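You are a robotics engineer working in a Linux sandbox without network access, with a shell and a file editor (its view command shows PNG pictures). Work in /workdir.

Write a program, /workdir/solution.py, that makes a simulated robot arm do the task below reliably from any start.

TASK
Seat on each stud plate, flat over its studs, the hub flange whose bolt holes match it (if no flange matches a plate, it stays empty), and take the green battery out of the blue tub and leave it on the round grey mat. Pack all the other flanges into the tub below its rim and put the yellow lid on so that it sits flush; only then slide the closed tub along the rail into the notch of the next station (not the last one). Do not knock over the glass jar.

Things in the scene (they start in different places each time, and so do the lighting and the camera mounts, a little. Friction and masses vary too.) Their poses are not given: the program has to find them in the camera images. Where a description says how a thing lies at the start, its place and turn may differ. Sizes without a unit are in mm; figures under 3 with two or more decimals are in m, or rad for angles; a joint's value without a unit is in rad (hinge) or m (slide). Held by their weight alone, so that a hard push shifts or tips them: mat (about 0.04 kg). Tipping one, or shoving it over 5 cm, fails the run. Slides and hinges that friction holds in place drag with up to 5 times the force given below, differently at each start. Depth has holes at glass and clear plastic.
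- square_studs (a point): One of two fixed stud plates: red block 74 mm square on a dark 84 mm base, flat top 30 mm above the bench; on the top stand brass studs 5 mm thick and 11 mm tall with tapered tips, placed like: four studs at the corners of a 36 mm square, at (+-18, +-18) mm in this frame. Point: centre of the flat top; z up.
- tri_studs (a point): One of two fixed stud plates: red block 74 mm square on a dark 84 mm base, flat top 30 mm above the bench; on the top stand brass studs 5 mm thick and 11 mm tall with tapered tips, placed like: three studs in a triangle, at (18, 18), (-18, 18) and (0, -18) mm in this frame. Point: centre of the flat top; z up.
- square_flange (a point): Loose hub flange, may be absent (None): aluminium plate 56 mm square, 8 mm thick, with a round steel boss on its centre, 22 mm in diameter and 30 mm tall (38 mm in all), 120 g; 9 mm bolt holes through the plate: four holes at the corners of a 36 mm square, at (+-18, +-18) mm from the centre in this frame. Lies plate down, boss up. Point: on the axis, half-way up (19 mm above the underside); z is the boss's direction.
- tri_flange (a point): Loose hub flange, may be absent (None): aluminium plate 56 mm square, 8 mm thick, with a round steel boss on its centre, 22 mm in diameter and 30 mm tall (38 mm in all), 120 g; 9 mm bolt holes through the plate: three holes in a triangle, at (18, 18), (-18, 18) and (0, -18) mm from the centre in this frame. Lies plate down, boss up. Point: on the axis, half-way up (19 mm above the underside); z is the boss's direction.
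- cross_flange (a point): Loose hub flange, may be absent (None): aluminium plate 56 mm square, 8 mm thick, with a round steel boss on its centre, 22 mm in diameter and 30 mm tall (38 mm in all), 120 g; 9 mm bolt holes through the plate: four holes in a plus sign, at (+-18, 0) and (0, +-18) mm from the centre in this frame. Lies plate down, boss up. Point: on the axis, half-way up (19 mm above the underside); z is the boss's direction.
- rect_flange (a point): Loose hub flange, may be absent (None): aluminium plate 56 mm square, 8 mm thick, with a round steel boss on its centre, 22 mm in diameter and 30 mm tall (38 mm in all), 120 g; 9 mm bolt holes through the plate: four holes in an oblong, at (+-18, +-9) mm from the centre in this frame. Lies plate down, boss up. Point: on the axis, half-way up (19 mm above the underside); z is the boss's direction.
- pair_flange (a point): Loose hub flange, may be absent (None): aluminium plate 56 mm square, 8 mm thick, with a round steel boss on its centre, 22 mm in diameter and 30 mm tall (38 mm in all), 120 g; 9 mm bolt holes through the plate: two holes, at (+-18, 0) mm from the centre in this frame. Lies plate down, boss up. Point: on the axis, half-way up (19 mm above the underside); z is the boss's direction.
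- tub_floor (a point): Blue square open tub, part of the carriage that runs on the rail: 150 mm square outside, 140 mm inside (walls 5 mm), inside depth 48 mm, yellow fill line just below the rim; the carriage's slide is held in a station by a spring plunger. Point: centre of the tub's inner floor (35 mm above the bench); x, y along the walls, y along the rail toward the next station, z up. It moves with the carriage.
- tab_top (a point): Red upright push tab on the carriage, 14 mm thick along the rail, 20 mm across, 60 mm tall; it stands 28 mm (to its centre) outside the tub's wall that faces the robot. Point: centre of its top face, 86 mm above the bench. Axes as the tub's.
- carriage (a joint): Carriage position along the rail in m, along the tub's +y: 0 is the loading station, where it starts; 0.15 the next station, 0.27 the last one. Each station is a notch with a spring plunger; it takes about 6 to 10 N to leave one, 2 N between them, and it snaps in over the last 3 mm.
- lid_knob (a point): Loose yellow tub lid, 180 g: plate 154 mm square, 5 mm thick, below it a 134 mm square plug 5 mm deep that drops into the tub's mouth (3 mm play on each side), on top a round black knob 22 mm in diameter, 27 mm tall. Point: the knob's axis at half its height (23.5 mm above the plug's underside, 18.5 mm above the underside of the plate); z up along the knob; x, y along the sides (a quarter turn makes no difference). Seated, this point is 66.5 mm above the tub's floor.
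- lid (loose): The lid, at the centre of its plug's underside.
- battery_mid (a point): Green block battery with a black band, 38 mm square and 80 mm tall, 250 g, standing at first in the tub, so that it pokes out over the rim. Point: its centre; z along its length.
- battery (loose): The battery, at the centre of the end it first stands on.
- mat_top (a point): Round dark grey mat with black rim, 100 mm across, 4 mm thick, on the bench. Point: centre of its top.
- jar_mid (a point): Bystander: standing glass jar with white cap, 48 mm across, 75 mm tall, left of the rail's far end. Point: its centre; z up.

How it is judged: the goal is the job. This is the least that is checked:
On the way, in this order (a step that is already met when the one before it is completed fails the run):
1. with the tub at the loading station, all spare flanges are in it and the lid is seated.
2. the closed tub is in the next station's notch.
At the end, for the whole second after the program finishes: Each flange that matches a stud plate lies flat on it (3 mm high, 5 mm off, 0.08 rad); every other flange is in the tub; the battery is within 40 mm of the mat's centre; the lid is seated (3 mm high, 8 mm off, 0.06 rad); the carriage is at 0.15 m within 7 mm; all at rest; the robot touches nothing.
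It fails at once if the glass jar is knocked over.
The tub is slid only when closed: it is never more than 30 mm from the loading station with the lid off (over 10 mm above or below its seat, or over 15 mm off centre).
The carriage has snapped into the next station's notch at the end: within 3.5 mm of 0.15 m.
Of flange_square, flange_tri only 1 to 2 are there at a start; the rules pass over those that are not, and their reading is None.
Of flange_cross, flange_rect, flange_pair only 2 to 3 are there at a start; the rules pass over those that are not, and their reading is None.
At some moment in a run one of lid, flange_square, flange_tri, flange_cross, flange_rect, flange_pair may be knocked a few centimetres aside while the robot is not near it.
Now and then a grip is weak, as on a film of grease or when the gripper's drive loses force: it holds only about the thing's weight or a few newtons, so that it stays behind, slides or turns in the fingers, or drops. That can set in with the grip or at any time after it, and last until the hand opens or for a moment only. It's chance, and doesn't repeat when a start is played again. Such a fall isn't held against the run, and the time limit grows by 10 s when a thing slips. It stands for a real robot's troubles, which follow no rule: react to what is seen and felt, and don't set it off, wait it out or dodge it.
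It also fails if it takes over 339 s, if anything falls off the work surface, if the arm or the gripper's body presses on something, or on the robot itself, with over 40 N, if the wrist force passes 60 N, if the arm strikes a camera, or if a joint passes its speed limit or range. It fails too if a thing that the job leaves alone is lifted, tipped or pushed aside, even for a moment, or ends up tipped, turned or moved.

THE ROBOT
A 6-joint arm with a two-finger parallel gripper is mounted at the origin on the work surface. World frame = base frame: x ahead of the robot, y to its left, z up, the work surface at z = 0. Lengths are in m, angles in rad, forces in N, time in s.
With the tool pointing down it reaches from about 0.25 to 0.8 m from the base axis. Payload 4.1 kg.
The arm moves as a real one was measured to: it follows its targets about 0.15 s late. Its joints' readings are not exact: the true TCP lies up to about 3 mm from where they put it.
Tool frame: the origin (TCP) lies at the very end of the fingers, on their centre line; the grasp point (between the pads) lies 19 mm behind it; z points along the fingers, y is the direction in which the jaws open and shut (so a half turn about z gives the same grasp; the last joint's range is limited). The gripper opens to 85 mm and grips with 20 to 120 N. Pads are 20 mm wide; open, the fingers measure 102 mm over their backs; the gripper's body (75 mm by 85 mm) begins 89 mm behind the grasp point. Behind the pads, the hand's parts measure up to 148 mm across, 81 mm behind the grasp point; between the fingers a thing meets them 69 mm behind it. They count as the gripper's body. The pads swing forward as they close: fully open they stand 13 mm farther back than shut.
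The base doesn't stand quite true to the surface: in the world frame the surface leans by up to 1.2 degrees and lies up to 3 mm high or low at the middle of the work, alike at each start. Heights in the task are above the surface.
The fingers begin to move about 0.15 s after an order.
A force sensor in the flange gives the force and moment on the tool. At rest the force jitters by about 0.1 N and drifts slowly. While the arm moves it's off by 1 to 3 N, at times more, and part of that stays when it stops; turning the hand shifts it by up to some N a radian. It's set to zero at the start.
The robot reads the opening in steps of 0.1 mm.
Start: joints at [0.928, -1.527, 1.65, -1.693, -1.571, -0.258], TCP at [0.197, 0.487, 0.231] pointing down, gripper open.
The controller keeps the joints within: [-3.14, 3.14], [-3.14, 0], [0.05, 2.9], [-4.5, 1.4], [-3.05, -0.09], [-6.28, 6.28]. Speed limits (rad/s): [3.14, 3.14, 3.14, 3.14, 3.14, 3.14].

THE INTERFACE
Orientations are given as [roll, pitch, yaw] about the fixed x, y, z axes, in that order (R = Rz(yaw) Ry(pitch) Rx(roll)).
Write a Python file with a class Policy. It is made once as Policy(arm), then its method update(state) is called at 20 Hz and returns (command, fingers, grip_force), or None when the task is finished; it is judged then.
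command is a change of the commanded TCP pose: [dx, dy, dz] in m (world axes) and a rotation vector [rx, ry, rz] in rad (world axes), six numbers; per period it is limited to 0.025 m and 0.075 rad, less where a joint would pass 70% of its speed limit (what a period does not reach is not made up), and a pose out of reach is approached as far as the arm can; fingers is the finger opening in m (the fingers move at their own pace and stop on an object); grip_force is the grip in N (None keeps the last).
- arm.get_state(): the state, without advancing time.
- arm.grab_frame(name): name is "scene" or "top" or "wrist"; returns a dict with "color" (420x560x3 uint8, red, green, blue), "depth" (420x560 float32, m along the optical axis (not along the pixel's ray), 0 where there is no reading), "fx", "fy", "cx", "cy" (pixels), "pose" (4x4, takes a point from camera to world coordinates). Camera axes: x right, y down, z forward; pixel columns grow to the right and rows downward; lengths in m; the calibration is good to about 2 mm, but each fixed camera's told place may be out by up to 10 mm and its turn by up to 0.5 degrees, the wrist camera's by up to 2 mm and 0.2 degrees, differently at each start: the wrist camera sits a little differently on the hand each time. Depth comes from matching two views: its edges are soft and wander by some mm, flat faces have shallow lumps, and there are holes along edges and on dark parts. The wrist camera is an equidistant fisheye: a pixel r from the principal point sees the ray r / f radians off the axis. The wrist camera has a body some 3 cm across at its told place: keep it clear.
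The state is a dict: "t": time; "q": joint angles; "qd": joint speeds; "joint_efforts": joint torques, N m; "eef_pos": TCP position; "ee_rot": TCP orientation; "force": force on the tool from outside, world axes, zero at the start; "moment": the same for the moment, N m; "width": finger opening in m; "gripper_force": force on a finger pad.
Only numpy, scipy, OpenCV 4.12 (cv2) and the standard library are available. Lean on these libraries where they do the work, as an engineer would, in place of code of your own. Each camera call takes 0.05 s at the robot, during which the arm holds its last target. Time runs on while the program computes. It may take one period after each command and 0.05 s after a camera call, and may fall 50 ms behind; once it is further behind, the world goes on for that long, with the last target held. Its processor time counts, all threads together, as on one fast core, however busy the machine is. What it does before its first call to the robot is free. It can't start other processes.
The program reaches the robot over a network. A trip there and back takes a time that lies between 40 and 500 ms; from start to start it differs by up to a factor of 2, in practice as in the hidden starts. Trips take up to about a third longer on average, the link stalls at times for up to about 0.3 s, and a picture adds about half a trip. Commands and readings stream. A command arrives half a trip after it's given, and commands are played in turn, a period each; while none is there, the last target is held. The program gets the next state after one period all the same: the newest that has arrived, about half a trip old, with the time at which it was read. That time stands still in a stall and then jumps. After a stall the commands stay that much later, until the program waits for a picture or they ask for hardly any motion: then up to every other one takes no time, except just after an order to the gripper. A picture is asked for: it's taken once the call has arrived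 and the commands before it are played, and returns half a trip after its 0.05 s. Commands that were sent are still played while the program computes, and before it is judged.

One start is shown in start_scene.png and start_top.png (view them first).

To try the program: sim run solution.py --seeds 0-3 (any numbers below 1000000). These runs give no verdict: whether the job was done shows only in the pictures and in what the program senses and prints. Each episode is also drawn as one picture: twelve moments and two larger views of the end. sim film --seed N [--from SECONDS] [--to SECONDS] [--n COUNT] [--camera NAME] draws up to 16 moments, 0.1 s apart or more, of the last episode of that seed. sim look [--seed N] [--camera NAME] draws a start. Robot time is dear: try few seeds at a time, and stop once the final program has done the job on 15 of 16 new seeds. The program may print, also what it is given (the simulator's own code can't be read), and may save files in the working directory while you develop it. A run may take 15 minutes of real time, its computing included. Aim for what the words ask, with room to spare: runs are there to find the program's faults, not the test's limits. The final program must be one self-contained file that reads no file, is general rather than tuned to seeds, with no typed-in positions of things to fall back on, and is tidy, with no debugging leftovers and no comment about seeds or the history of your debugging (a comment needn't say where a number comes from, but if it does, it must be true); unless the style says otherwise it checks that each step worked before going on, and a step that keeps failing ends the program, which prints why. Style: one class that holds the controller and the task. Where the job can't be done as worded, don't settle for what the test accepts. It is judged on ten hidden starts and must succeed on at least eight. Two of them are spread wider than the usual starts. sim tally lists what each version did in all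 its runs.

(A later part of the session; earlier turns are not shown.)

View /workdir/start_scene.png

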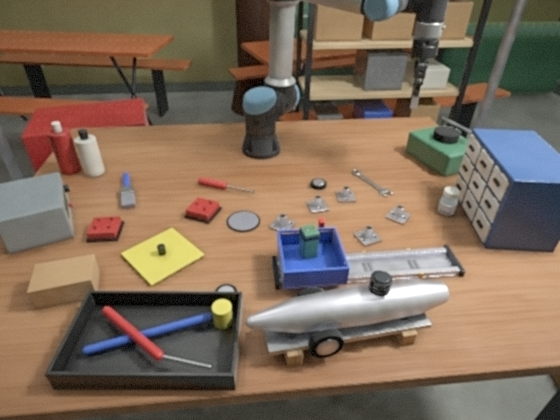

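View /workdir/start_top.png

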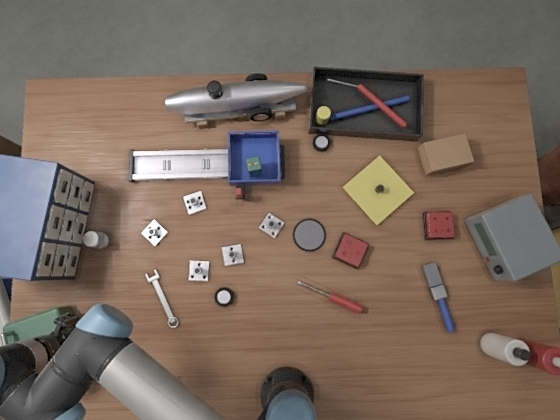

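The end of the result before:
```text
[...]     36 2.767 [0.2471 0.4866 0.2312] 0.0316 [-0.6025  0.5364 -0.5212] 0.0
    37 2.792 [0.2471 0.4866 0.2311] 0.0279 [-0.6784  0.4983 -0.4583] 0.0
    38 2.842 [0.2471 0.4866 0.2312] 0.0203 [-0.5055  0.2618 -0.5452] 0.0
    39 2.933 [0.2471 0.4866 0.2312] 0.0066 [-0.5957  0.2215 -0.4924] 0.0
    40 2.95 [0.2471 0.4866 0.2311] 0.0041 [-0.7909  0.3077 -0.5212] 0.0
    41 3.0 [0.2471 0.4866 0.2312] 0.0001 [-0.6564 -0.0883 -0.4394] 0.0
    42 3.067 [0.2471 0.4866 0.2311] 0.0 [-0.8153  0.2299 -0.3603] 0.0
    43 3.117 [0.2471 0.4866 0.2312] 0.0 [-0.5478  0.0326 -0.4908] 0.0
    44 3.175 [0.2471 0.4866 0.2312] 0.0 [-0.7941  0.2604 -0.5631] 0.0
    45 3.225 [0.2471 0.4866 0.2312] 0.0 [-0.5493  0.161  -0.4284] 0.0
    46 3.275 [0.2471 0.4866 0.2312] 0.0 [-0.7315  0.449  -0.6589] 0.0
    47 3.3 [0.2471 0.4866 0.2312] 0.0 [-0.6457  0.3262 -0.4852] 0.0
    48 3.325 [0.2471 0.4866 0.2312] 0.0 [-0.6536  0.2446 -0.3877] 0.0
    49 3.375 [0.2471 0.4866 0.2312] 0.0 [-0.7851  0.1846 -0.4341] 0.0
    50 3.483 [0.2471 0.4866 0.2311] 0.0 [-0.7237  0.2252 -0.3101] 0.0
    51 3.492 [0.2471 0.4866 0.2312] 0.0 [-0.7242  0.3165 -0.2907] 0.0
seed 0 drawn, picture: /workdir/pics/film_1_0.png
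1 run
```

```bash
cd /workdir; cat > a0.py <<'E'
import numpy as np,pickle,cv2
st,fr=pickle.load(open('d/start.pkl','rb'))
def cloud(f,fish):
    v,u=np.mgrid[:420,:560]; x=(u-f['cx'])/f['fx']; y=(v-f['cy'])/f['fy']
    if fish:
        r=np.hypot(x,y)+1e-9; k=np.tan(r)/r; x=x*k;y=y*k
    P=np.dstack([x,y,np.ones_like(x)])*f['depth'][...,None]
    return P@f['pose'][:3,:3].T+f['pose'][:3,3]
out=[]
for n in fr:
    P=cloud(fr[n],n=='wrist'); z=P[...,2]
    c=cv2.applyColorMap(np.clip((z+0.02)/0.12*255,0,255).astype(np.uint8),cv2.COLORMAP_TURBO); c[fr[n]['depth']==0]=0
    out.append(np.vstack([fr[n]['color'][...,::-1],c]))
cv2.imwrite('m.png',np.hstack(out))
E
python3 a0.py
```

View /workdir/m.png

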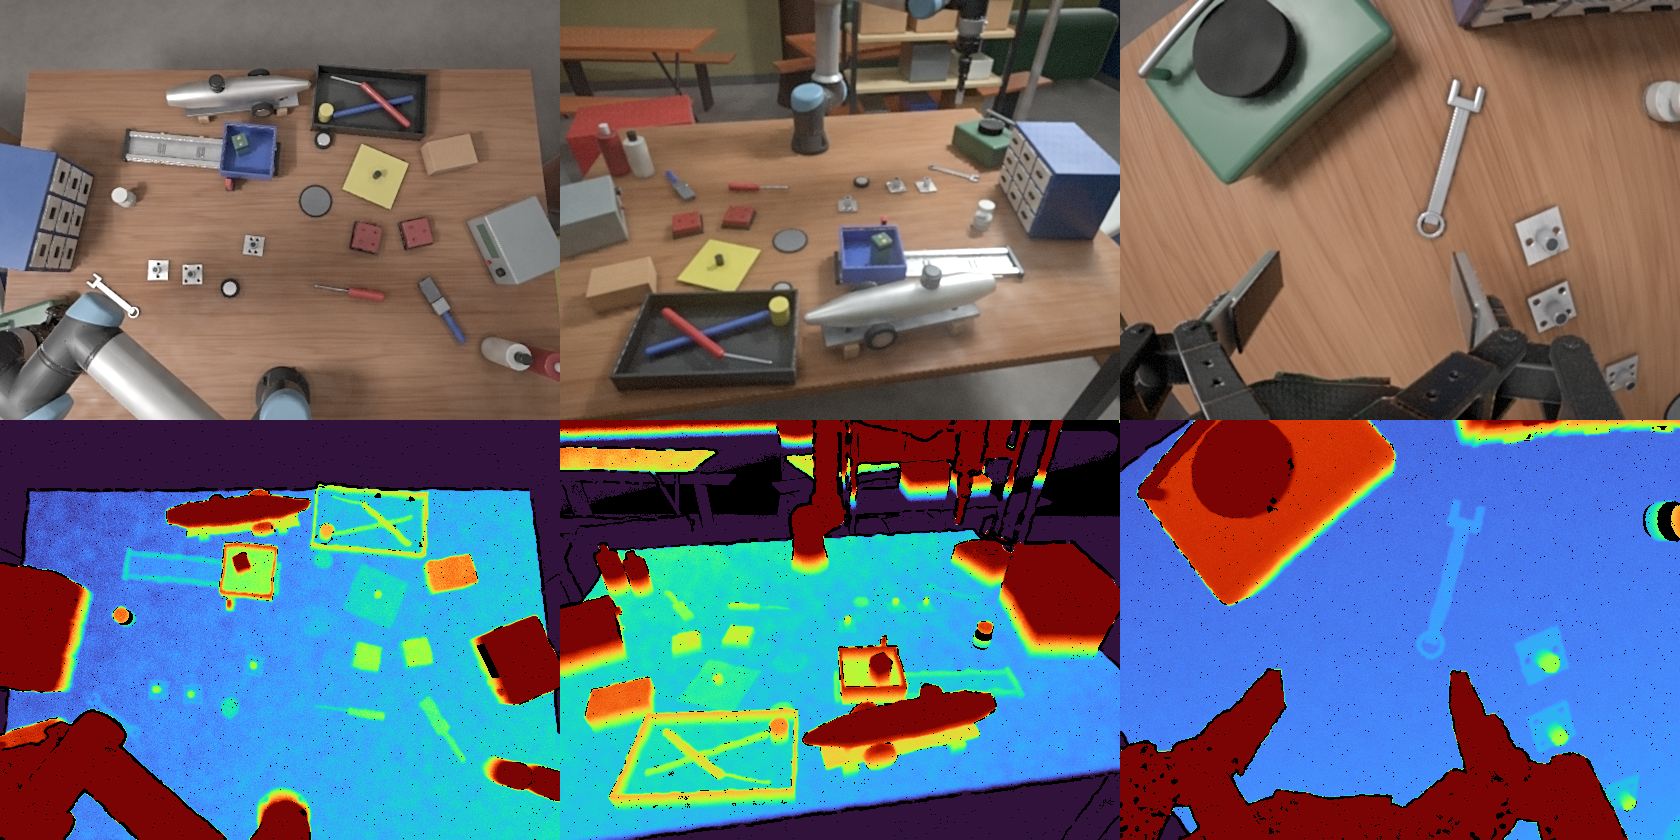

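```bash
cd /workdir; cat > probe1.py <<'E'
import numpy as np, pickle
class Policy:
    def __init__(s,arm): s.arm=arm
    def update(s,st):
        fr={n:s.arm.grab_frame(n) for n in('top','scene')}
        k='%d'%(fr['top']['fx']*1000)
        pickle.dump((st,fr),open(f'd/s_{k}.pkl','wb')); print(k,s.arm.get_state()['t'],fr['top']['pose'][:3,3].round(2),fr['scene']['pose'][:3,3].round(2))
E
time sim run probe1.py --seeds 0-15 | grep -v -e peaks -e printed -e drawn
```

```text
seed 0: ran (2.07 s)
    407717 0.6667 [0.33 0.04 1.21] [ 1.37 -0.08  0.73]
seed 1: ran (1.76 s)
    407717 0.375 [0.31 0.05 1.23] [ 1.37 -0.11  0.69]
seed 2: ran (2.01 s)
    407717 0.6167 [0.32 0.07 1.24] [ 1.39 -0.07  0.71]
seed 3: ran (1.8 s)
    407717 0.425 [0.34 0.05 1.24] [ 1.39 -0.09  0.72]
seed 4: ran (1.86 s)
    407717 0.5 [0.31 0.04 1.23] [ 1.38 -0.07  0.72]
seed 5: ran (1.89 s)
    407717 0.5333 [0.32 0.06 1.22] [ 1.38 -0.09  0.72]
seed 6: ran (1.85 s)
    407717 0.4833 [0.35 0.04 1.22] [ 1.37 -0.09  0.73]
seed 7: ran (1.97 s)
    407717 0.575 [0.31 0.04 1.21] [ 1.36 -0.1   0.69]
seed 8: ran (1.78 s)
    407717 0.4167 [0.34 0.06 1.23] [ 1.4  -0.08  0.69]
seed 9: ran (1.82 s)
    407717 0.4583 [0.32 0.06 1.23] [ 1.37 -0.08  0.7 ]
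seed 10: ran (1.8 s)
    407717 0.4417 [0.35 0.04 1.24] [ 1.37 -0.08  0.72]
seed 11: ran (1.91 s)
    407717 0.5083 [0.32 0.05 1.24] [ 1.36 -0.07  0.72]
seed 12: ran (2.07 s)
    407717 0.6583 [0.33 0.06 1.22] [ 1.37 -0.08  0.73]
seed 13: ran (1.85 s)
    407717 0.4417 [0.35 0.05 1.23] [ 1.39 -0.08  0.72]
seed 14: ran (1.88 s)
    407717 0.4833 [0.34 0.06 1.22] [ 1.39 -0.09  0.71]
seed 15: ran (1.91 s)
    407717 0.5083 [0.32 0.06 1.23] [ 1.37 -0.11  0.7 ]
16 run

real	0m24.565s
user	0m0.045s
sys	0m0.000s
```

```bash
cd /workdir; cat > a1.py <<'E'
import numpy as np,pickle,cv2
from a0 import cloud
out=[]
for fn in ('d/start.pkl','d/s_407717.pkl'):
    st,fr=pickle.load(open(fn,'rb'))
    for n in fr:
        f=fr[n];P=cloud(f,n=='wrist')
        m=(f['depth']>0)&(abs(P[...,2])<.04)&(P[...,0]>.15)&(P[...,0]<.85)&(abs(P[...,1])<.6)
        Q=P[m];A=np.c_[Q[:,:2],np.ones(len(Q))];k=np.ones(len(Q),bool)
        for t in(.01,.006,.004,.003,.003):
            c=np.linalg.lstsq(A[k],Q[k,2],rcond=None)[0];r=Q[:,2]-A@c;k=abs(r)<t
        print(n,c,r[k].std(),k.mean())
        if n=='top':
            h=P[...,2]-P[...,:2]@c[:2]-c[2]
            hsv=cv2.cvtColor(f['color'],cv2.COLOR_RGB2HSV)
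            cm=lambda a:cv2.applyColorMap(np.clip(a,0,255).astype(np.uint8),cv2.COLORMAP_TURBO)
            sl=np.s_[60:340,40:480]
            out.append(np.hstack([f['color'][...,::-1][sl],cm(h/.05*255+20)[sl],cm((hsv[...,0].astype(int)+20)%180*4)[sl],cm(hsv[...,1])[sl]]))
            if fn.endswith('start.pkl'):
              for nm,(u,v) in dict(boat=(216,82),boat2=(250,93),cab=(30,200),cabedge=(55,155),cabedge2=(35,265),scale=(520,240),lid=(360,175),red=(366,238),mat=(315,200),tub=(260,160),bat=(240,141),tab=(229,184),wood=(300,250),boss=(253,245),wheel=(230,288),jar=(121,196)).items(): print(nm,P[v,u].round(3),h[v,u].round(3),hsv[v,u],f['color'][v,u])
cv2.imwrite('m.png',np.vstack(out))
E
python3 a1.py
```

View /workdir/m.png

```text
top [-0.00479392 -0.01337251  0.0067854 ] 0.0015950832435070008 0.6101000221236362
boat [0.857 0.18  0.159] 0.158 [105   8  63] [61 62 63]
boat2 [0.845 0.088 0.115] 0.114 [ 10   5 165] [165 163 162]
cab [0.52  0.621 0.219] 0.223 [110 110 167] [ 95 119 167]
cabedge [0.635 0.571 0.215] 0.219 [113  90 113] [ 73  83 113]
cabedge2 [0.364 0.613 0.189] 0.192 [  9  30 134] [134 123 118]
scale [ 0.42  -0.638  0.121] 0.108 [ 98   8 136] [132 135 136]
lid [ 0.629 -0.239  0.014] 0.007 [ 25  95 201] [201 189 126]
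red [ 0.437 -0.243  0.035] 0.027 [  1 108 130] [130  76  75]
mat [ 0.555 -0.102  0.007] 0.002 [110   7 117] [114 115 117]
tub [0.67  0.062 0.04 ] 0.037 [113 129 168] [ 83 104 168]
bat [0.702 0.116 0.12 ] 0.118 [ 64  34 119] [103 119 105]
tab [0.588 0.149 0.085] 0.083 [  1 113 180] [180 103 100]
wood [ 0.406 -0.054  0.005] -0.001 [ 12  98 127] [127  97  78]
boss [0.419 0.083 0.037] 0.034 [150   4  58] [58 57 58]
wheel [0.298 0.149 0.024] 0.02 [  0   4 190] [190 187 187]
jar [0.558 0.453 0.073] 0.074 [ 18   6 220] [220 218 215]
scene [-0.00851624 -0.00947143  0.01649507] 0.001485698409318156 0.6358911534320822
wrist [-0.00272071 -0.0153343   0.00581535] 0.0008582321203411776 0.905917457933583
top [-0.00730916 -0.01176292  0.0066938 ] 0.0015984198021033063 0.5887611438593072
scene [ 0.00067633 -0.00966323 -0.00418112] 0.001510649174664195 0.5752296265660274
```

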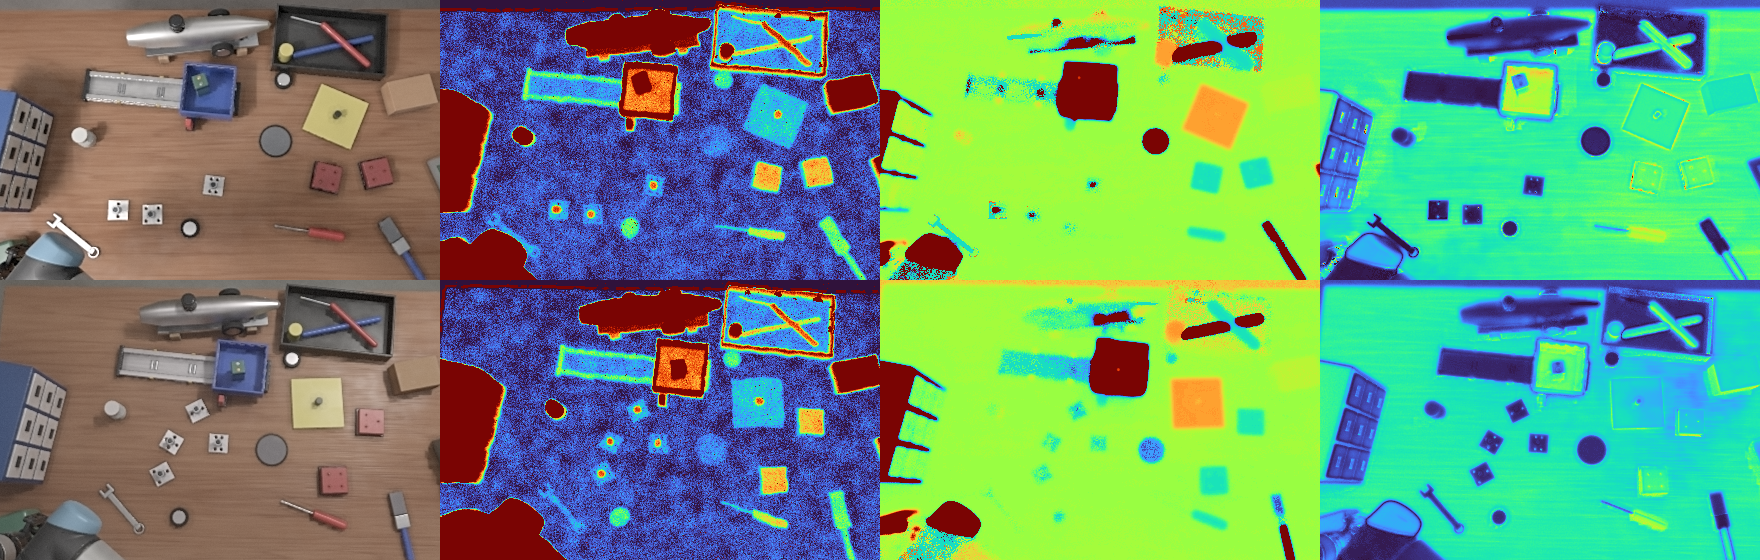

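```bash
cd /workdir; cat > probe2.py <<'E'
import numpy as np, cv2, pickle
from types import SimpleNamespace as NS
from scipy import ndimage
from scipy.spatial.transform import Rotation as Rot
np.set_printoptions(precision=4,suppress=True,linewidth=150)
class Policy:
    def __init__(s,arm):
        s.arm=arm; s.gen=s.job(); s.w=.085; s.f=60; s.B=np.eye(4); s.log=[]
    def update(s,st):
        s.st=st
        c=next(s.gen,None)
        if c is None:
            pickle.dump((s.B,s.log),open('d/p_%s.pkl'%s.key,'wb')); return None
        return c,s.w,s.f
    def look(s,name,tag=''):
        f=s.arm.grab_frame(name); s.st=s.arm.get_state(); s.log.append((tag,name,f,s.st))
        v,u=np.mgrid[:420,:560]; x=(u-f['cx'])/f['fx']; y=(v-f['cy'])/f['fy']
        if name=='wrist':
            r=np.hypot(x,y)+1e-9; k=np.tan(r)/r; x=x*k;y=y*k
        T=np.linalg.inv(s.B)@f['pose']
        P=(np.dstack([x,y,np.ones_like(x)])*f['depth'][...,None])@T[:3,:3].T+T[:3,3]
        Q=P[::4,::4][(f['depth']>0)[::4,::4]&(abs(P[::4,::4,2])<.03)];A=np.c_[Q[:,:2],np.ones(len(Q))];k=np.ones(len(Q),bool)
        for t in(.01,.006,.004,.003,.003,.002):
            c=np.linalg.lstsq(A[k],Q[k,2],rcond=None)[0];k=abs(Q[:,2]-A@c)<t
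        h=P[...,2]-P[...,:2]@c[:2]-c[2]; h[f['depth']==0]=np.nan
        print(tag,name,c,'z below cam %.4f'%(c@[*T[:2,3],1]),s.st['t'])
        return NS(P=P,h=h,c=c,hsv=cv2.cvtColor(f['color'],cv2.COLOR_RGB2HSV),T=T)
    def blobs(s,v,m,lo,hi):
        m=cv2.morphologyEx(m.astype(np.uint8),cv2.MORPH_CLOSE,np.ones((3,3)));m=cv2.morphologyEx(m,cv2.MORPH_OPEN,np.ones((3,3)))
        L,n=ndimage.label(m);o=[]
        for i,sl in enumerate(ndimage.find_objects(L)):
            k=(L[sl]==i+1)&np.isfinite(v.h[sl]);p=v.P[sl][k]
            if len(p)<9: continue
            c,sz,a=cv2.minAreaRect(p[:,:2].astype(np.float32))
            if lo<min(sz) and max(sz)<hi: o.append(NS(xy=np.array(c),yaw=np.radians(a),top=np.percentile(v.h[sl][k],97)))
        return o
    def tcp(s): return (np.linalg.inv(s.B)@[*s.st['eef_pos'],1])[:3]
    def move(s,p,yaw=None,v=.3):
        p=np.array(p,float);yaw=s.yaw if yaw is None else yaw
        d=p-s.p;dy=yaw-s.yaw;L=np.linalg.norm(d)
        n=int(max(1.57*L/v,1.57*abs(dy)/1.2,np.sqrt(4.9*L/1.5))/.05)+1
        for k in np.diff(.5-.5*np.cos(np.linspace(0,np.pi,n+1))):
            yield np.r_[s.B[:3,:3]@d*k,s.B[:3,2]*dy*k]
        s.p=p;s.yaw=yaw
    def wait(s,t):
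        for _ in range(int(t/.05)): yield np.zeros(6)
    def settle(s):
        for i in range(30):
            if np.linalg.norm(s.tcp()-s.p)<.0003 and np.abs(s.st['qd']).max()<.01: break
            yield np.zeros(6)
        print(' settle',i,(s.tcp()-s.p)*1000)
    def hover(s,xy,z,yaw,tag):
        o=Rot.from_euler('xyz',[np.pi,0,yaw]).apply([.075,.02,0])[:2]
        yield from s.move([*s.p[:2],.16]); yield from s.move([*(xy-o),.16],yaw); yield from s.move([*(xy-o),z]);yield from s.settle()
        return s.look('wrist',tag)
    def job(s):
        c=s.look('wrist','start').c
        n=np.r_[-c[:2],1];n/=np.linalg.norm(n)
        R=Rot.align_vectors([n],[[0,0,1]])[0];s.B[:3,:3]=R.as_matrix();s.B[2,3]=c[2]
        s.p=s.tcp();s.yaw=s.st['ee_rot'][2]
        rv=(R*Rot.from_euler('xyz',[np.pi,0,s.yaw])*Rot.from_euler('xyz',s.st['ee_rot']).inv()).as_rotvec()
        for _ in range(4): yield np.r_[0,0,0,rv/4]
        v=s.look('top','top');H,S,V=[v.hsv[...,i] for i in range(3)];h=v.h
        s.key='%d'%(v.T[0,3]*1e5);print('key',s.key)
        tub=s.blobs(v,(H>100)&(H<130)&(S>60)&(h>.025)&(h<.095),.13,.18)
        lid=s.blobs(v,(H>19)&(H<38)&(S>50)&(h<.03)&(h>0),.13,.18)
        pl=s.blobs(v,((H<6)|(H>170))&(S>60)&(h>.02)&(h<.045),.06,.095)
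        mat=s.blobs(v,(S<40)&(h<.012)&(h>-.01),.085,.115)
        fl=[b for b in s.blobs(v,(S<45)&(h<.05)&(h>.002),.045,.075) if b.top>.028]
        print(len(tub),len(lid),len(pl),len(mat),len(fl))
        near=lambda a,r:r+(a-r+np.pi/4)%(np.pi/2)-np.pi/4
        for b in sorted(fl,key=lambda b:-b.xy[1]): yield from s.hover(b.xy,.09,near(b.yaw,0),'flange')
        yield from s.hover(tub[0].xy-[.02,0],.17,0,'tub')
        yield from s.hover(mat[0].xy,.12,0,'mat')
        yield from s.hover(lid[0].xy-[.02,0],.12,0,'lid')
        for q in pl: yield from s.hover(q.xy,.09,0,'plate')
        v=yield from s.hover(b.xy,.09,near(b.yaw,0),'flange')
        m=(v.h>.03)&(v.h<.045)&(np.linalg.norm(v.P[...,:2]-b.xy,axis=2)<.035);c=v.P[m].mean(0);z0=v.c@[*c[:2],1];print(c,b.xy,z0)
        s.w=.045
        yield from s.move([*c[:2],.07]);yield from s.move([*c[:2],z0+.016]);yield from s.settle();s.look('wrist','pregrasp')
        s.w=0;s.f=60
        for i in range(20):
            yield np.zeros(6);print(s.st['t'],s.st['width'],s.st['gripper_force'],s.st['force'])
        yield from s.move([*c[:2],.09]);yield from s.settle();s.look('wrist','held');print(s.st['force'],s.st['width'],s.st['gripper_force'])
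        y0=s.yaw
        yield from s.hover(q.xy,.08,near(q.yaw,0),'heldplate');print(s.st['force'],s.st['width'],s.st['gripper_force'])
        yield from s.move([*c[:2],.09],y0);yield from s.move([*c[:2],z0+.019]);yield from s.settle();f0=s.st['force'][2]
        for i in range(14):
            yield from s.move(s.p-[0,0,.0005]);yield from s.wait(.7)
            print('press',s.p[2]-z0,s.tcp()[2]-z0,s.st['force'],s.st['width'])
            if s.st['force'][2]-f0>25:break
        s.w=.045;yield from s.wait(1);yield from s.move([*c[:2],.09])
E
sim run probe2.py --seeds 3,5
```

```text
seed 3: ran (53.68 s)
  peaks (forces smoothed over 0.04 s; joint_speed as a share of its limit): {'wrist_N': 26.09, 'joint_speed': 0.51}
  printed:
    start wrist [-0.0016 -0.016   0.0057] z below cam -0.0034 0.1917
    top top [-0.0038 -0.0048  0.0025] z below cam 0.0010 0.7083
    key 33464
    1 1 2 1 5
     settle 11 [-0.0199 -0.0187  0.134 ]
    flange wrist [ 0.0011 -0.0003 -0.0009] z below cam -0.0004 4.5917
     settle 11 [-0.0221 -0.0183  0.1226]
    flange wrist [-0.0009 -0.0013 -0.    ] z below cam -0.0009 7.8917
     settle 11 [-0.0197 -0.0153  0.1306]
    flange wrist [-0.     -0.0007 -0.0005] z below cam -0.0007 10.8
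     settle 11 [-0.0251 -0.0107  0.1441]
    flange wrist [-0.002  -0.0019  0.0001] z below cam -0.0012 13.3917
     settle 14 [-0.0294  0.0008  0.1989]
    flange wrist [-0.002  -0.0018 -0.0003] z below cam -0.0014 16.5083
     settle 9 [-0.0146 -0.0177 -0.2013]
    tub wrist [-0.0019 -0.0019 -0.0001] z below cam -0.0014 18.5917
     settle 12 [-0.0203  0.0025  0.0634]
    mat wrist [-0.0028 -0.0017 -0.0001] z below cam -0.0013 21.325
     settle 11 [-0.0273  0.0153  0.1552]
    lid wrist [-0.0038 -0.0015  0.0002] z below cam -0.0016 24.25
     settle 10 [-0.0166  0.0302  0.1614]
    plate wrist [-0.0057 -0.0007  0.0005] z below cam -0.0016 27.4083
     settle 11 [-0.0192  0.0194  0.1166]
    plate wrist [-0.0056 -0.0004  0.0003] z below cam -0.0016 30.2083
     settle 11 [-0.0213 -0.0001  0.1193]
    flange wrist [-0.0021 -0.0019 -0.0003] z below cam -0.0014 33.7417
    [ 0.5442 -0.034   0.0363] [ 0.5447 -0.0416] -0.0013755299268280142
     settle 11 [-0.0312  0.0009  0.1222]
    pregrasp wrist [ 0.0422 -0.037  -0.0244] z below cam 0.0041 35.5583
    35.6 0.04506400000000001 0.0 [-0.1691 -2.0201  0.2533]
    35.6417 0.04506400000000001 0.0 [-0.0161 -1.6926  0.1592]
    35.7167 0.04506400000000001 0.0 [ 0.1281 -1.8647  0.4081]
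    35.7417 0.04506400000000001 0.0 [ 0.1969 -1.7433  0.0308]
    35.8333 0.04506400000000001 0.0 [ 0.3241 -1.971   0.4093]
    35.8833 0.04506400000000001 0.0 [ 0.0739 -1.7106  0.2789]
    35.9333 0.039038 0.0 [ 0.0752 -2.0178  0.2076]
    35.9833 0.031571 0.0 [-0.1316 -1.8332  0.2429]
    36.025 0.025283000000000003 0.0 [ 0.0424 -2.1351  0.2508]
    36.0583 0.020436000000000003 16.81544154882431 [-2.9168 -0.1107 13.4861]
    36.1167 0.017423 60.854167342185974 [-0.5517 -1.2561  5.1982]
    36.175 0.017423 60.867266803979874 [-0.3279 -1.4074  5.8897]
    36.2167 0.017423 60.866910964250565 [-0.5286 -1.3918  5.5699]
    36.2833 0.017423 60.86643621325493 [-0.6081 -1.5925  5.8223]
    36.325 0.017423 60.8668752014637 [-0.5292 -1.2741  5.6346]
    36.3667 0.017423 60.86615860462189 [-0.5255 -1.3857  5.7346]
    36.4333 0.017423 60.8663834631443 [-0.6613 -1.3114  5.676 ]
    36.4833 0.017423 60.866269916296005 [-0.5689 -1.3609  5.7752]
    36.525 0.017423 60.866278409957886 [-0.4914 -1.5658  5.7238]
    36.5833 0.017423 60.86616486310959 [-0.5003 -1.4782  6.0543]
     settle 13 [-0.0412  0.0027 -0.2443]
    held wrist [-0.0018 -0.002  -0.0005] z below cam -0.0014 38.0083
    [-0.0349 -2.0861 -1.9758] 0.017423 60.245838314294815
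     settle 11 [-0.0573  0.0948  0.0485]
    heldplate wrist [-0.0055 -0.0005  0.0002] z below cam -0.0016 41.6167
    [ 0.448  -1.4381 -1.3331] 0.017423 60.239207446575165
     settle 11 [-0.1084  0.0386 -0.0044]
    press 0.0185 0.018388390814149513 [ 0.1044 -2.0719 -1.0522] 0.017423
    press 0.018 0.017889149212694952 [-0.0441 -1.5191 -0.9507] 0.017423
    press 0.017499999999999998 0.01739809121538999 [ 0.1694 -1.745  -0.8145] 0.017423
    press 0.016999999999999998 0.016907728535963933 [ 0.3135 -1.7904 -1.1163] 0.017423
    press 0.016499999999999997 0.016520858151391347 [-0.313  -1.7232  0.8018] 0.017423
    press 0.015999999999999997 0.016410185898926583 [-1.141  -1.2893  6.4864] 0.017423
    press 0.015499999999999996 0.016326320665305535 [-2.3957 -0.7935 12.7638] 0.017423
    press 0.014999999999999996 0.016257307778734152 [-4.0616 -0.1952 19.3957] 0.017423
    press 0.014499999999999996 0.01616218798151342 [-5.3309  0.027  25.5513] 0.017423
seed 5: stopped at 12.72 s: the program stopped with an error, or used up its computing time (12.72 s)
  peaks (forces smoothed over 0.04 s; joint_speed as a share of its limit): {'wrist_N': 1.53, 'joint_speed': 0.28}
  printed:
    Traceback (most recent call last):
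      File "/workdir/probe2.py", line 11, in update
        c=next(s.gen,None)
      File "/workdir/probe2.py", line 74, in job
        yield from s.hover(mat[0].xy,.12,0,'mat')
                           ~~~^^^
    IndexError: list index out of range
    start wrist [ 0.0003 -0.0157  0.0041] z below cam -0.0045 0.1167
    top top [-0.0056  0.0012 -0.0093] z below cam -0.0111 0.7333
    key 32237
    1 1 2 0 3
     settle 11 [-0.0268 -0.018   0.1726]
    flange wrist [-0.0003 -0.002   0.    ] z below cam -0.0009 4.15
     settle 11 [-0.0188 -0.0207  0.1584]
    flange wrist [-0.0012 -0.0027 -0.0001] z below cam -0.0012 6.925
     settle 12 [-0.0237 -0.0207  0.1463]
    flange wrist [-0.0019 -0.0036 -0.    ] z below cam -0.0016 9.6083
     settle 9 [ 0.0096  0.004  -0.1757]
    tub wrist [-0.004  -0.0037 -0.0001] z below cam -0.0021 12.6417
seed 3 drawn, picture: /workdir/pics/film_19_3.png
seed 5 drawn, picture: /workdir/pics/film_19_5.png
2 run
```

```bash
cd /workdir; cat > a2.py <<'E'
import numpy as np,pickle,cv2
B,log=pickle.load(open('d/p_33464.pkl','rb'))
im=[l[2]['color'][...,::-1] for l in log]
idx=[2,3,4,7,8,9,10,11,12,13,14,15]
cv2.imwrite('m.png',np.vstack([np.hstack([im[i] for i in idx[k:k+3]]) for k in range(0,12,3)]))
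E
python3 a2.py
```

View /workdir/m.png

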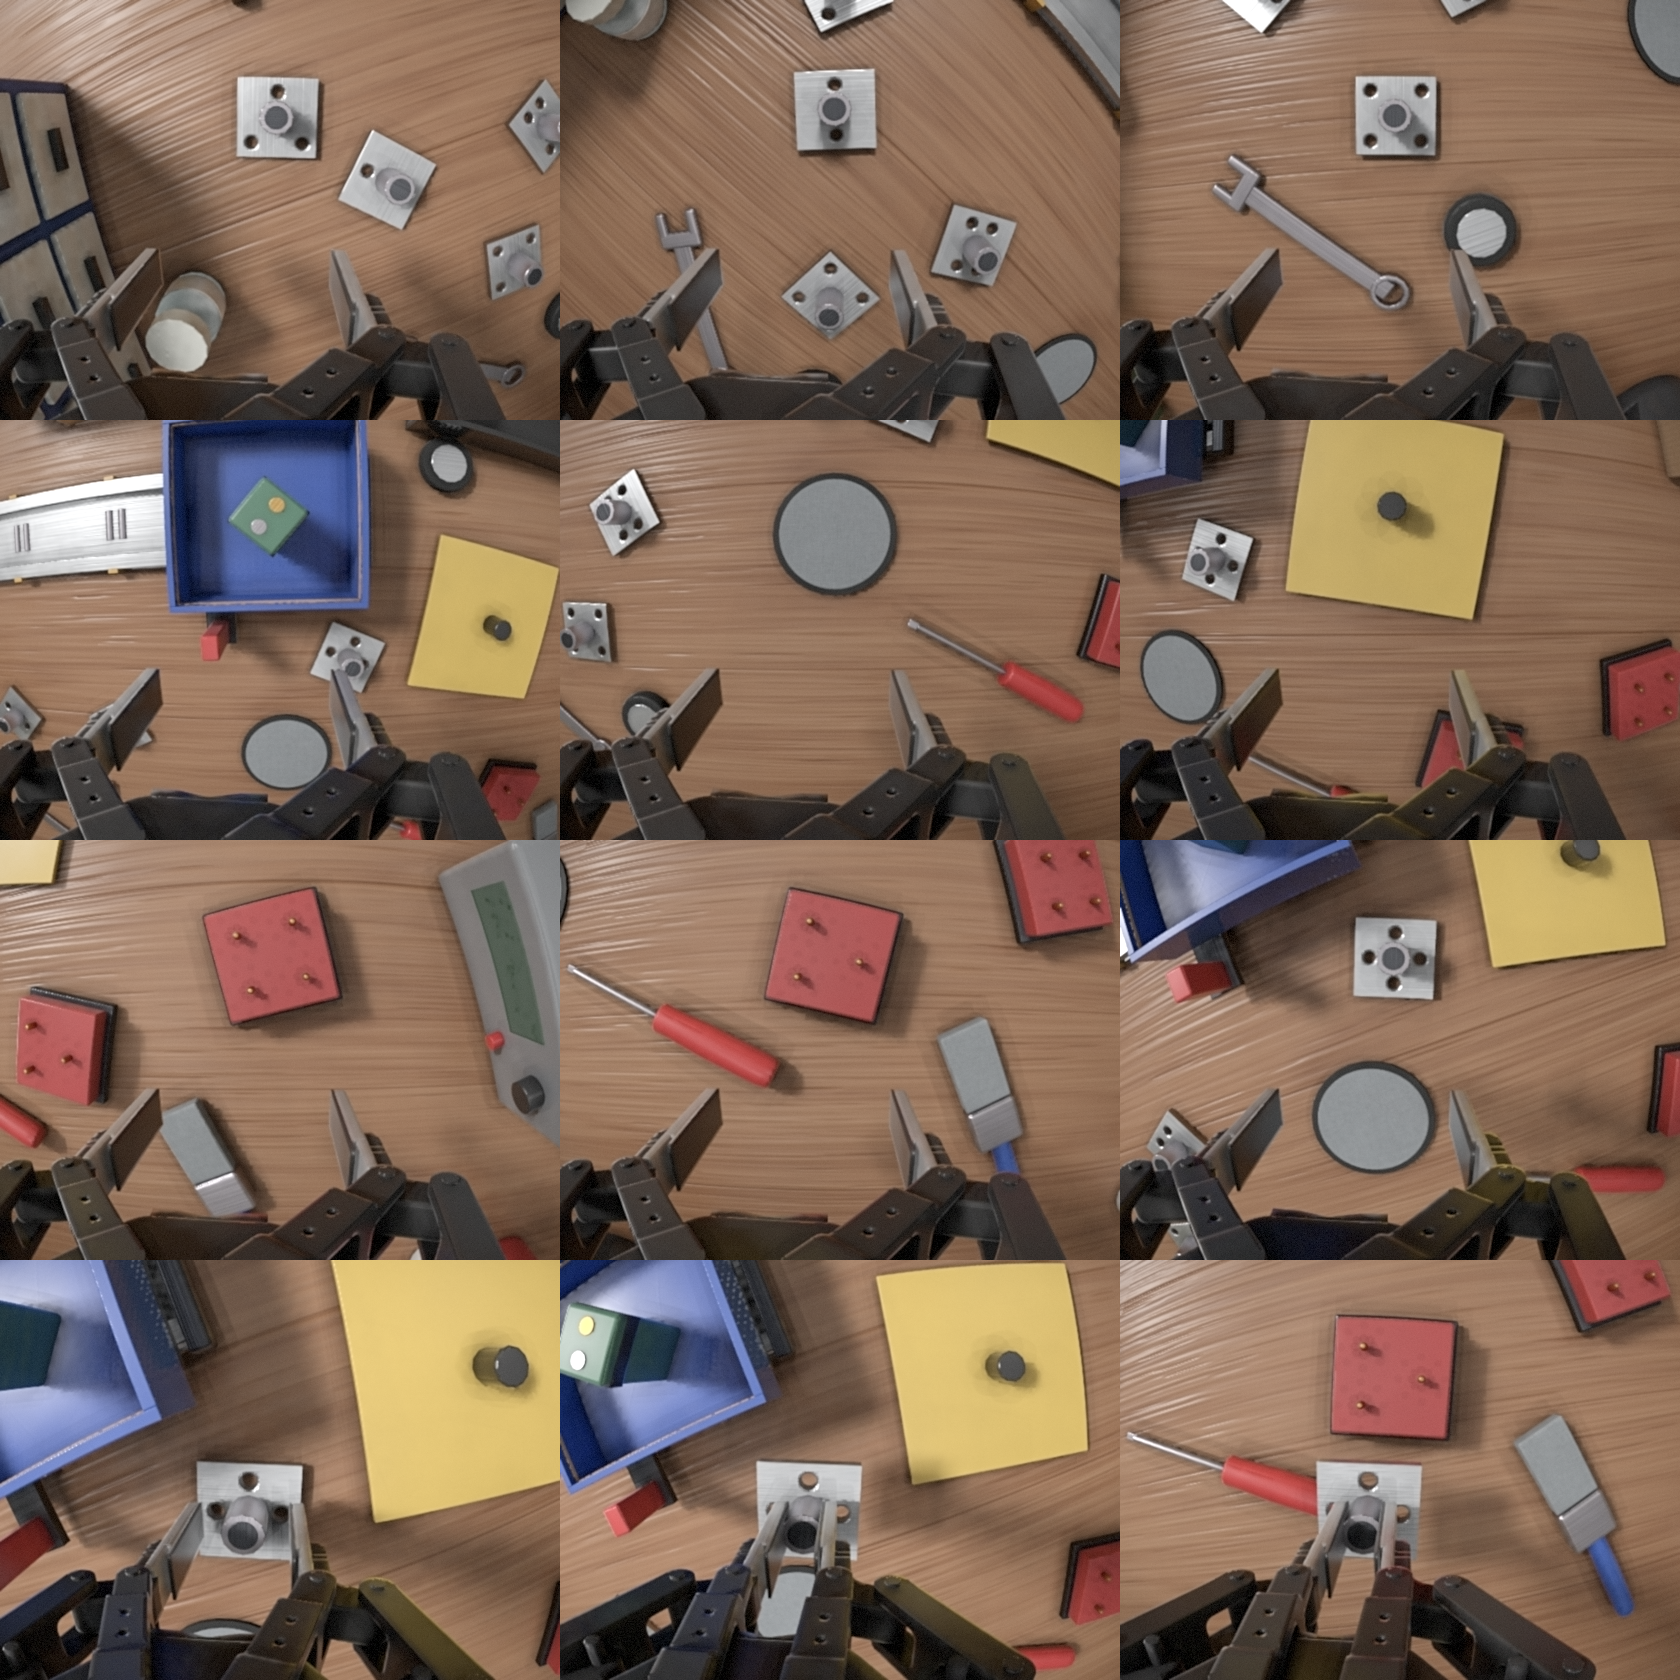

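```bash
cd /workdir; cat > a3.py <<'E'
import numpy as np,pickle,cv2
from a0 import cloud
B,log=pickle.load(open('d/p_33464.pkl','rb'))
rows=[]
for i,(u,v),z0 in [(11,(273,115),.02),(15,(275,118),.02),(2,(278,118),-.003),(15,(248,250),.055),(7,(268,97),.08)]:
    f=dict(log[i][2]);f['pose']=np.linalg.inv(B)@f['pose'];P=cloud(f,True)
    sl=np.s_[v-75:v+75,u-75:u+75]
    c=cv2.applyColorMap(np.clip((P[...,2]-z0)/.045*255,0,255).astype(np.uint8),cv2.COLORMAP_TURBO);c[f['depth']==0]=0
    y=cv2.cvtColor(f['color'],cv2.COLOR_RGB2YCrCb); col=f['color'].astype(float)
    g=lambda a:cv2.cvtColor(cv2.normalize(a[sl],None,0,255,cv2.NORM_MINMAX).astype(np.uint8),cv2.COLOR_GRAY2BGR)
    rows.append(np.vstack([cv2.resize(a,(360,360),interpolation=cv2.INTER_CUBIC) for a in (f['color'][...,::-1][sl],c[sl],g(y[...,0]),g(col[...,1]-col[...,2]))]))
cv2.imwrite('m.png',np.hstack(rows))
from scipy.spatial.transform import Rotation as R
for l in log:
  if l[1]=='wrist':
    T=np.eye(4);T[:3,:3]=R.from_euler('xyz',l[3]['ee_rot']).as_matrix();T[:3,3]=l[3]['eef_pos'];M=np.linalg.inv(T)@l[2]['pose'];print(M[:3,3].round(4),R.from_matrix(M[:3,:3]).as_rotvec().round(4))
E
python3 a3.py
```

View /workdir/m.png

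```text
[ 0.0748  0.0199 -0.189 ] [-0.1967 -0.1961  1.5602]
[ 0.0748  0.0199 -0.189 ] [-0.1968 -0.1961  1.5602]
[ 0.0748  0.0199 -0.1891] [-0.1967 -0.1961  1.5602]
[ 0.0748  0.0199 -0.189 ] [-0.1968 -0.1961  1.5602]
[ 0.0748  0.0199 -0.1891] [-0.1967 -0.1961  1.5602]
[ 0.0748  0.0199 -0.1891] [-0.1967 -0.1961  1.5602]
[ 0.0747  0.0199 -0.189 ] [-0.1967 -0.1961  1.5602]
[ 0.0748  0.0199 -0.1891] [-0.1967 -0.1961  1.5602]
[ 0.0748  0.0199 -0.1891] [-0.1967 -0.1961  1.5602]
[ 0.0748  0.0199 -0.1891] [-0.1967 -0.1961  1.5602]
[ 0.0748  0.0199 -0.1891] [-0.1967 -0.1961  1.5602]
[ 0.0748  0.0199 -0.1891] [-0.1967 -0.1961  1.5602]
[ 0.0748  0.0199 -0.1891] [-0.1967 -0.1961  1.5602]
[ 0.0748  0.0199 -0.189 ] [-0.1968 -0.1961  1.5602]
[ 0.0748  0.0199 -0.189 ] [-0.1967 -0.1961  1.5602]
```

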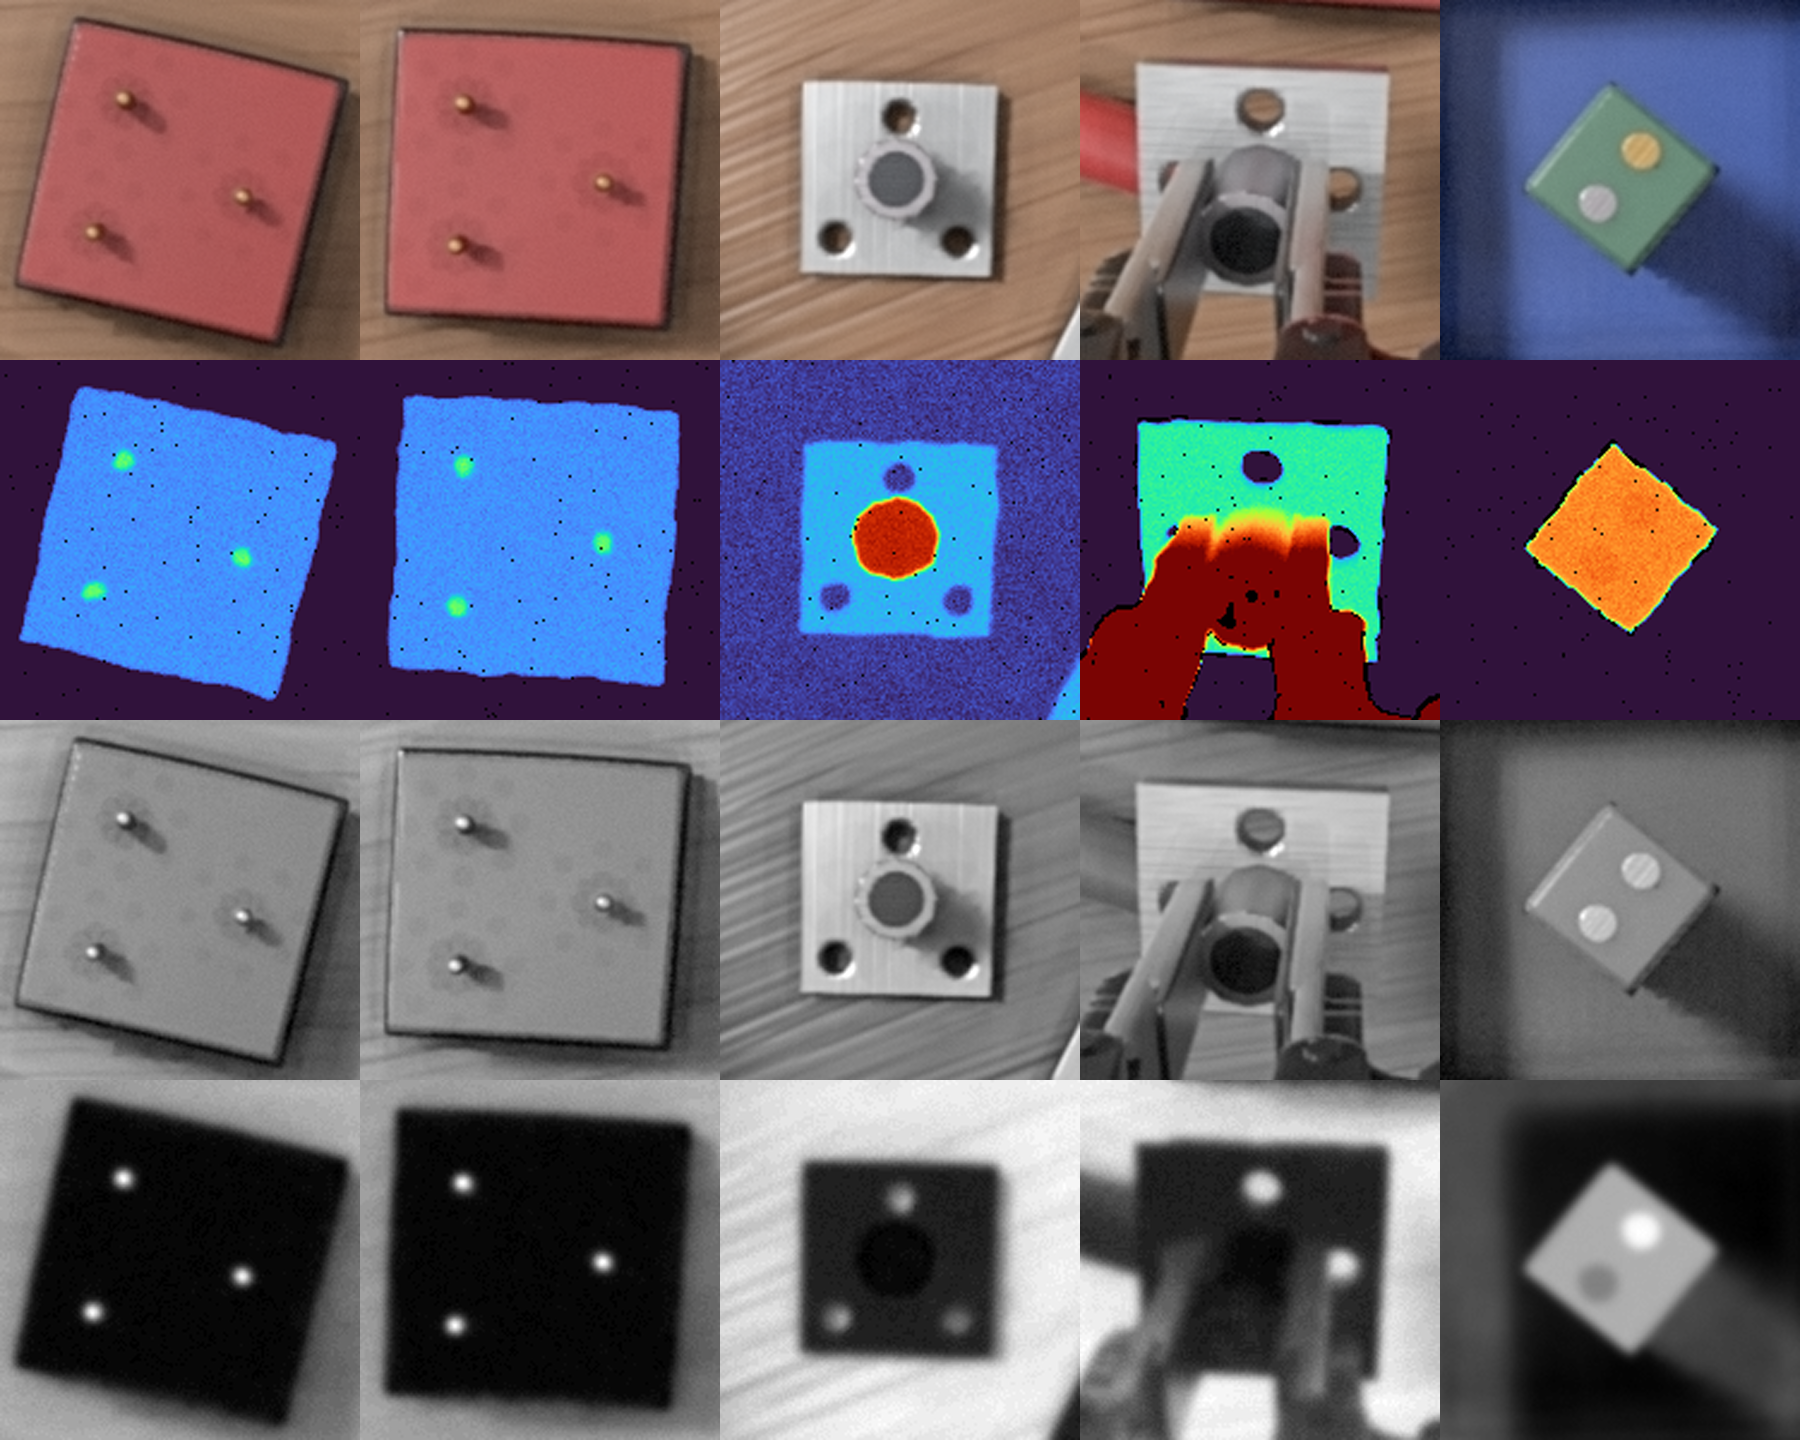

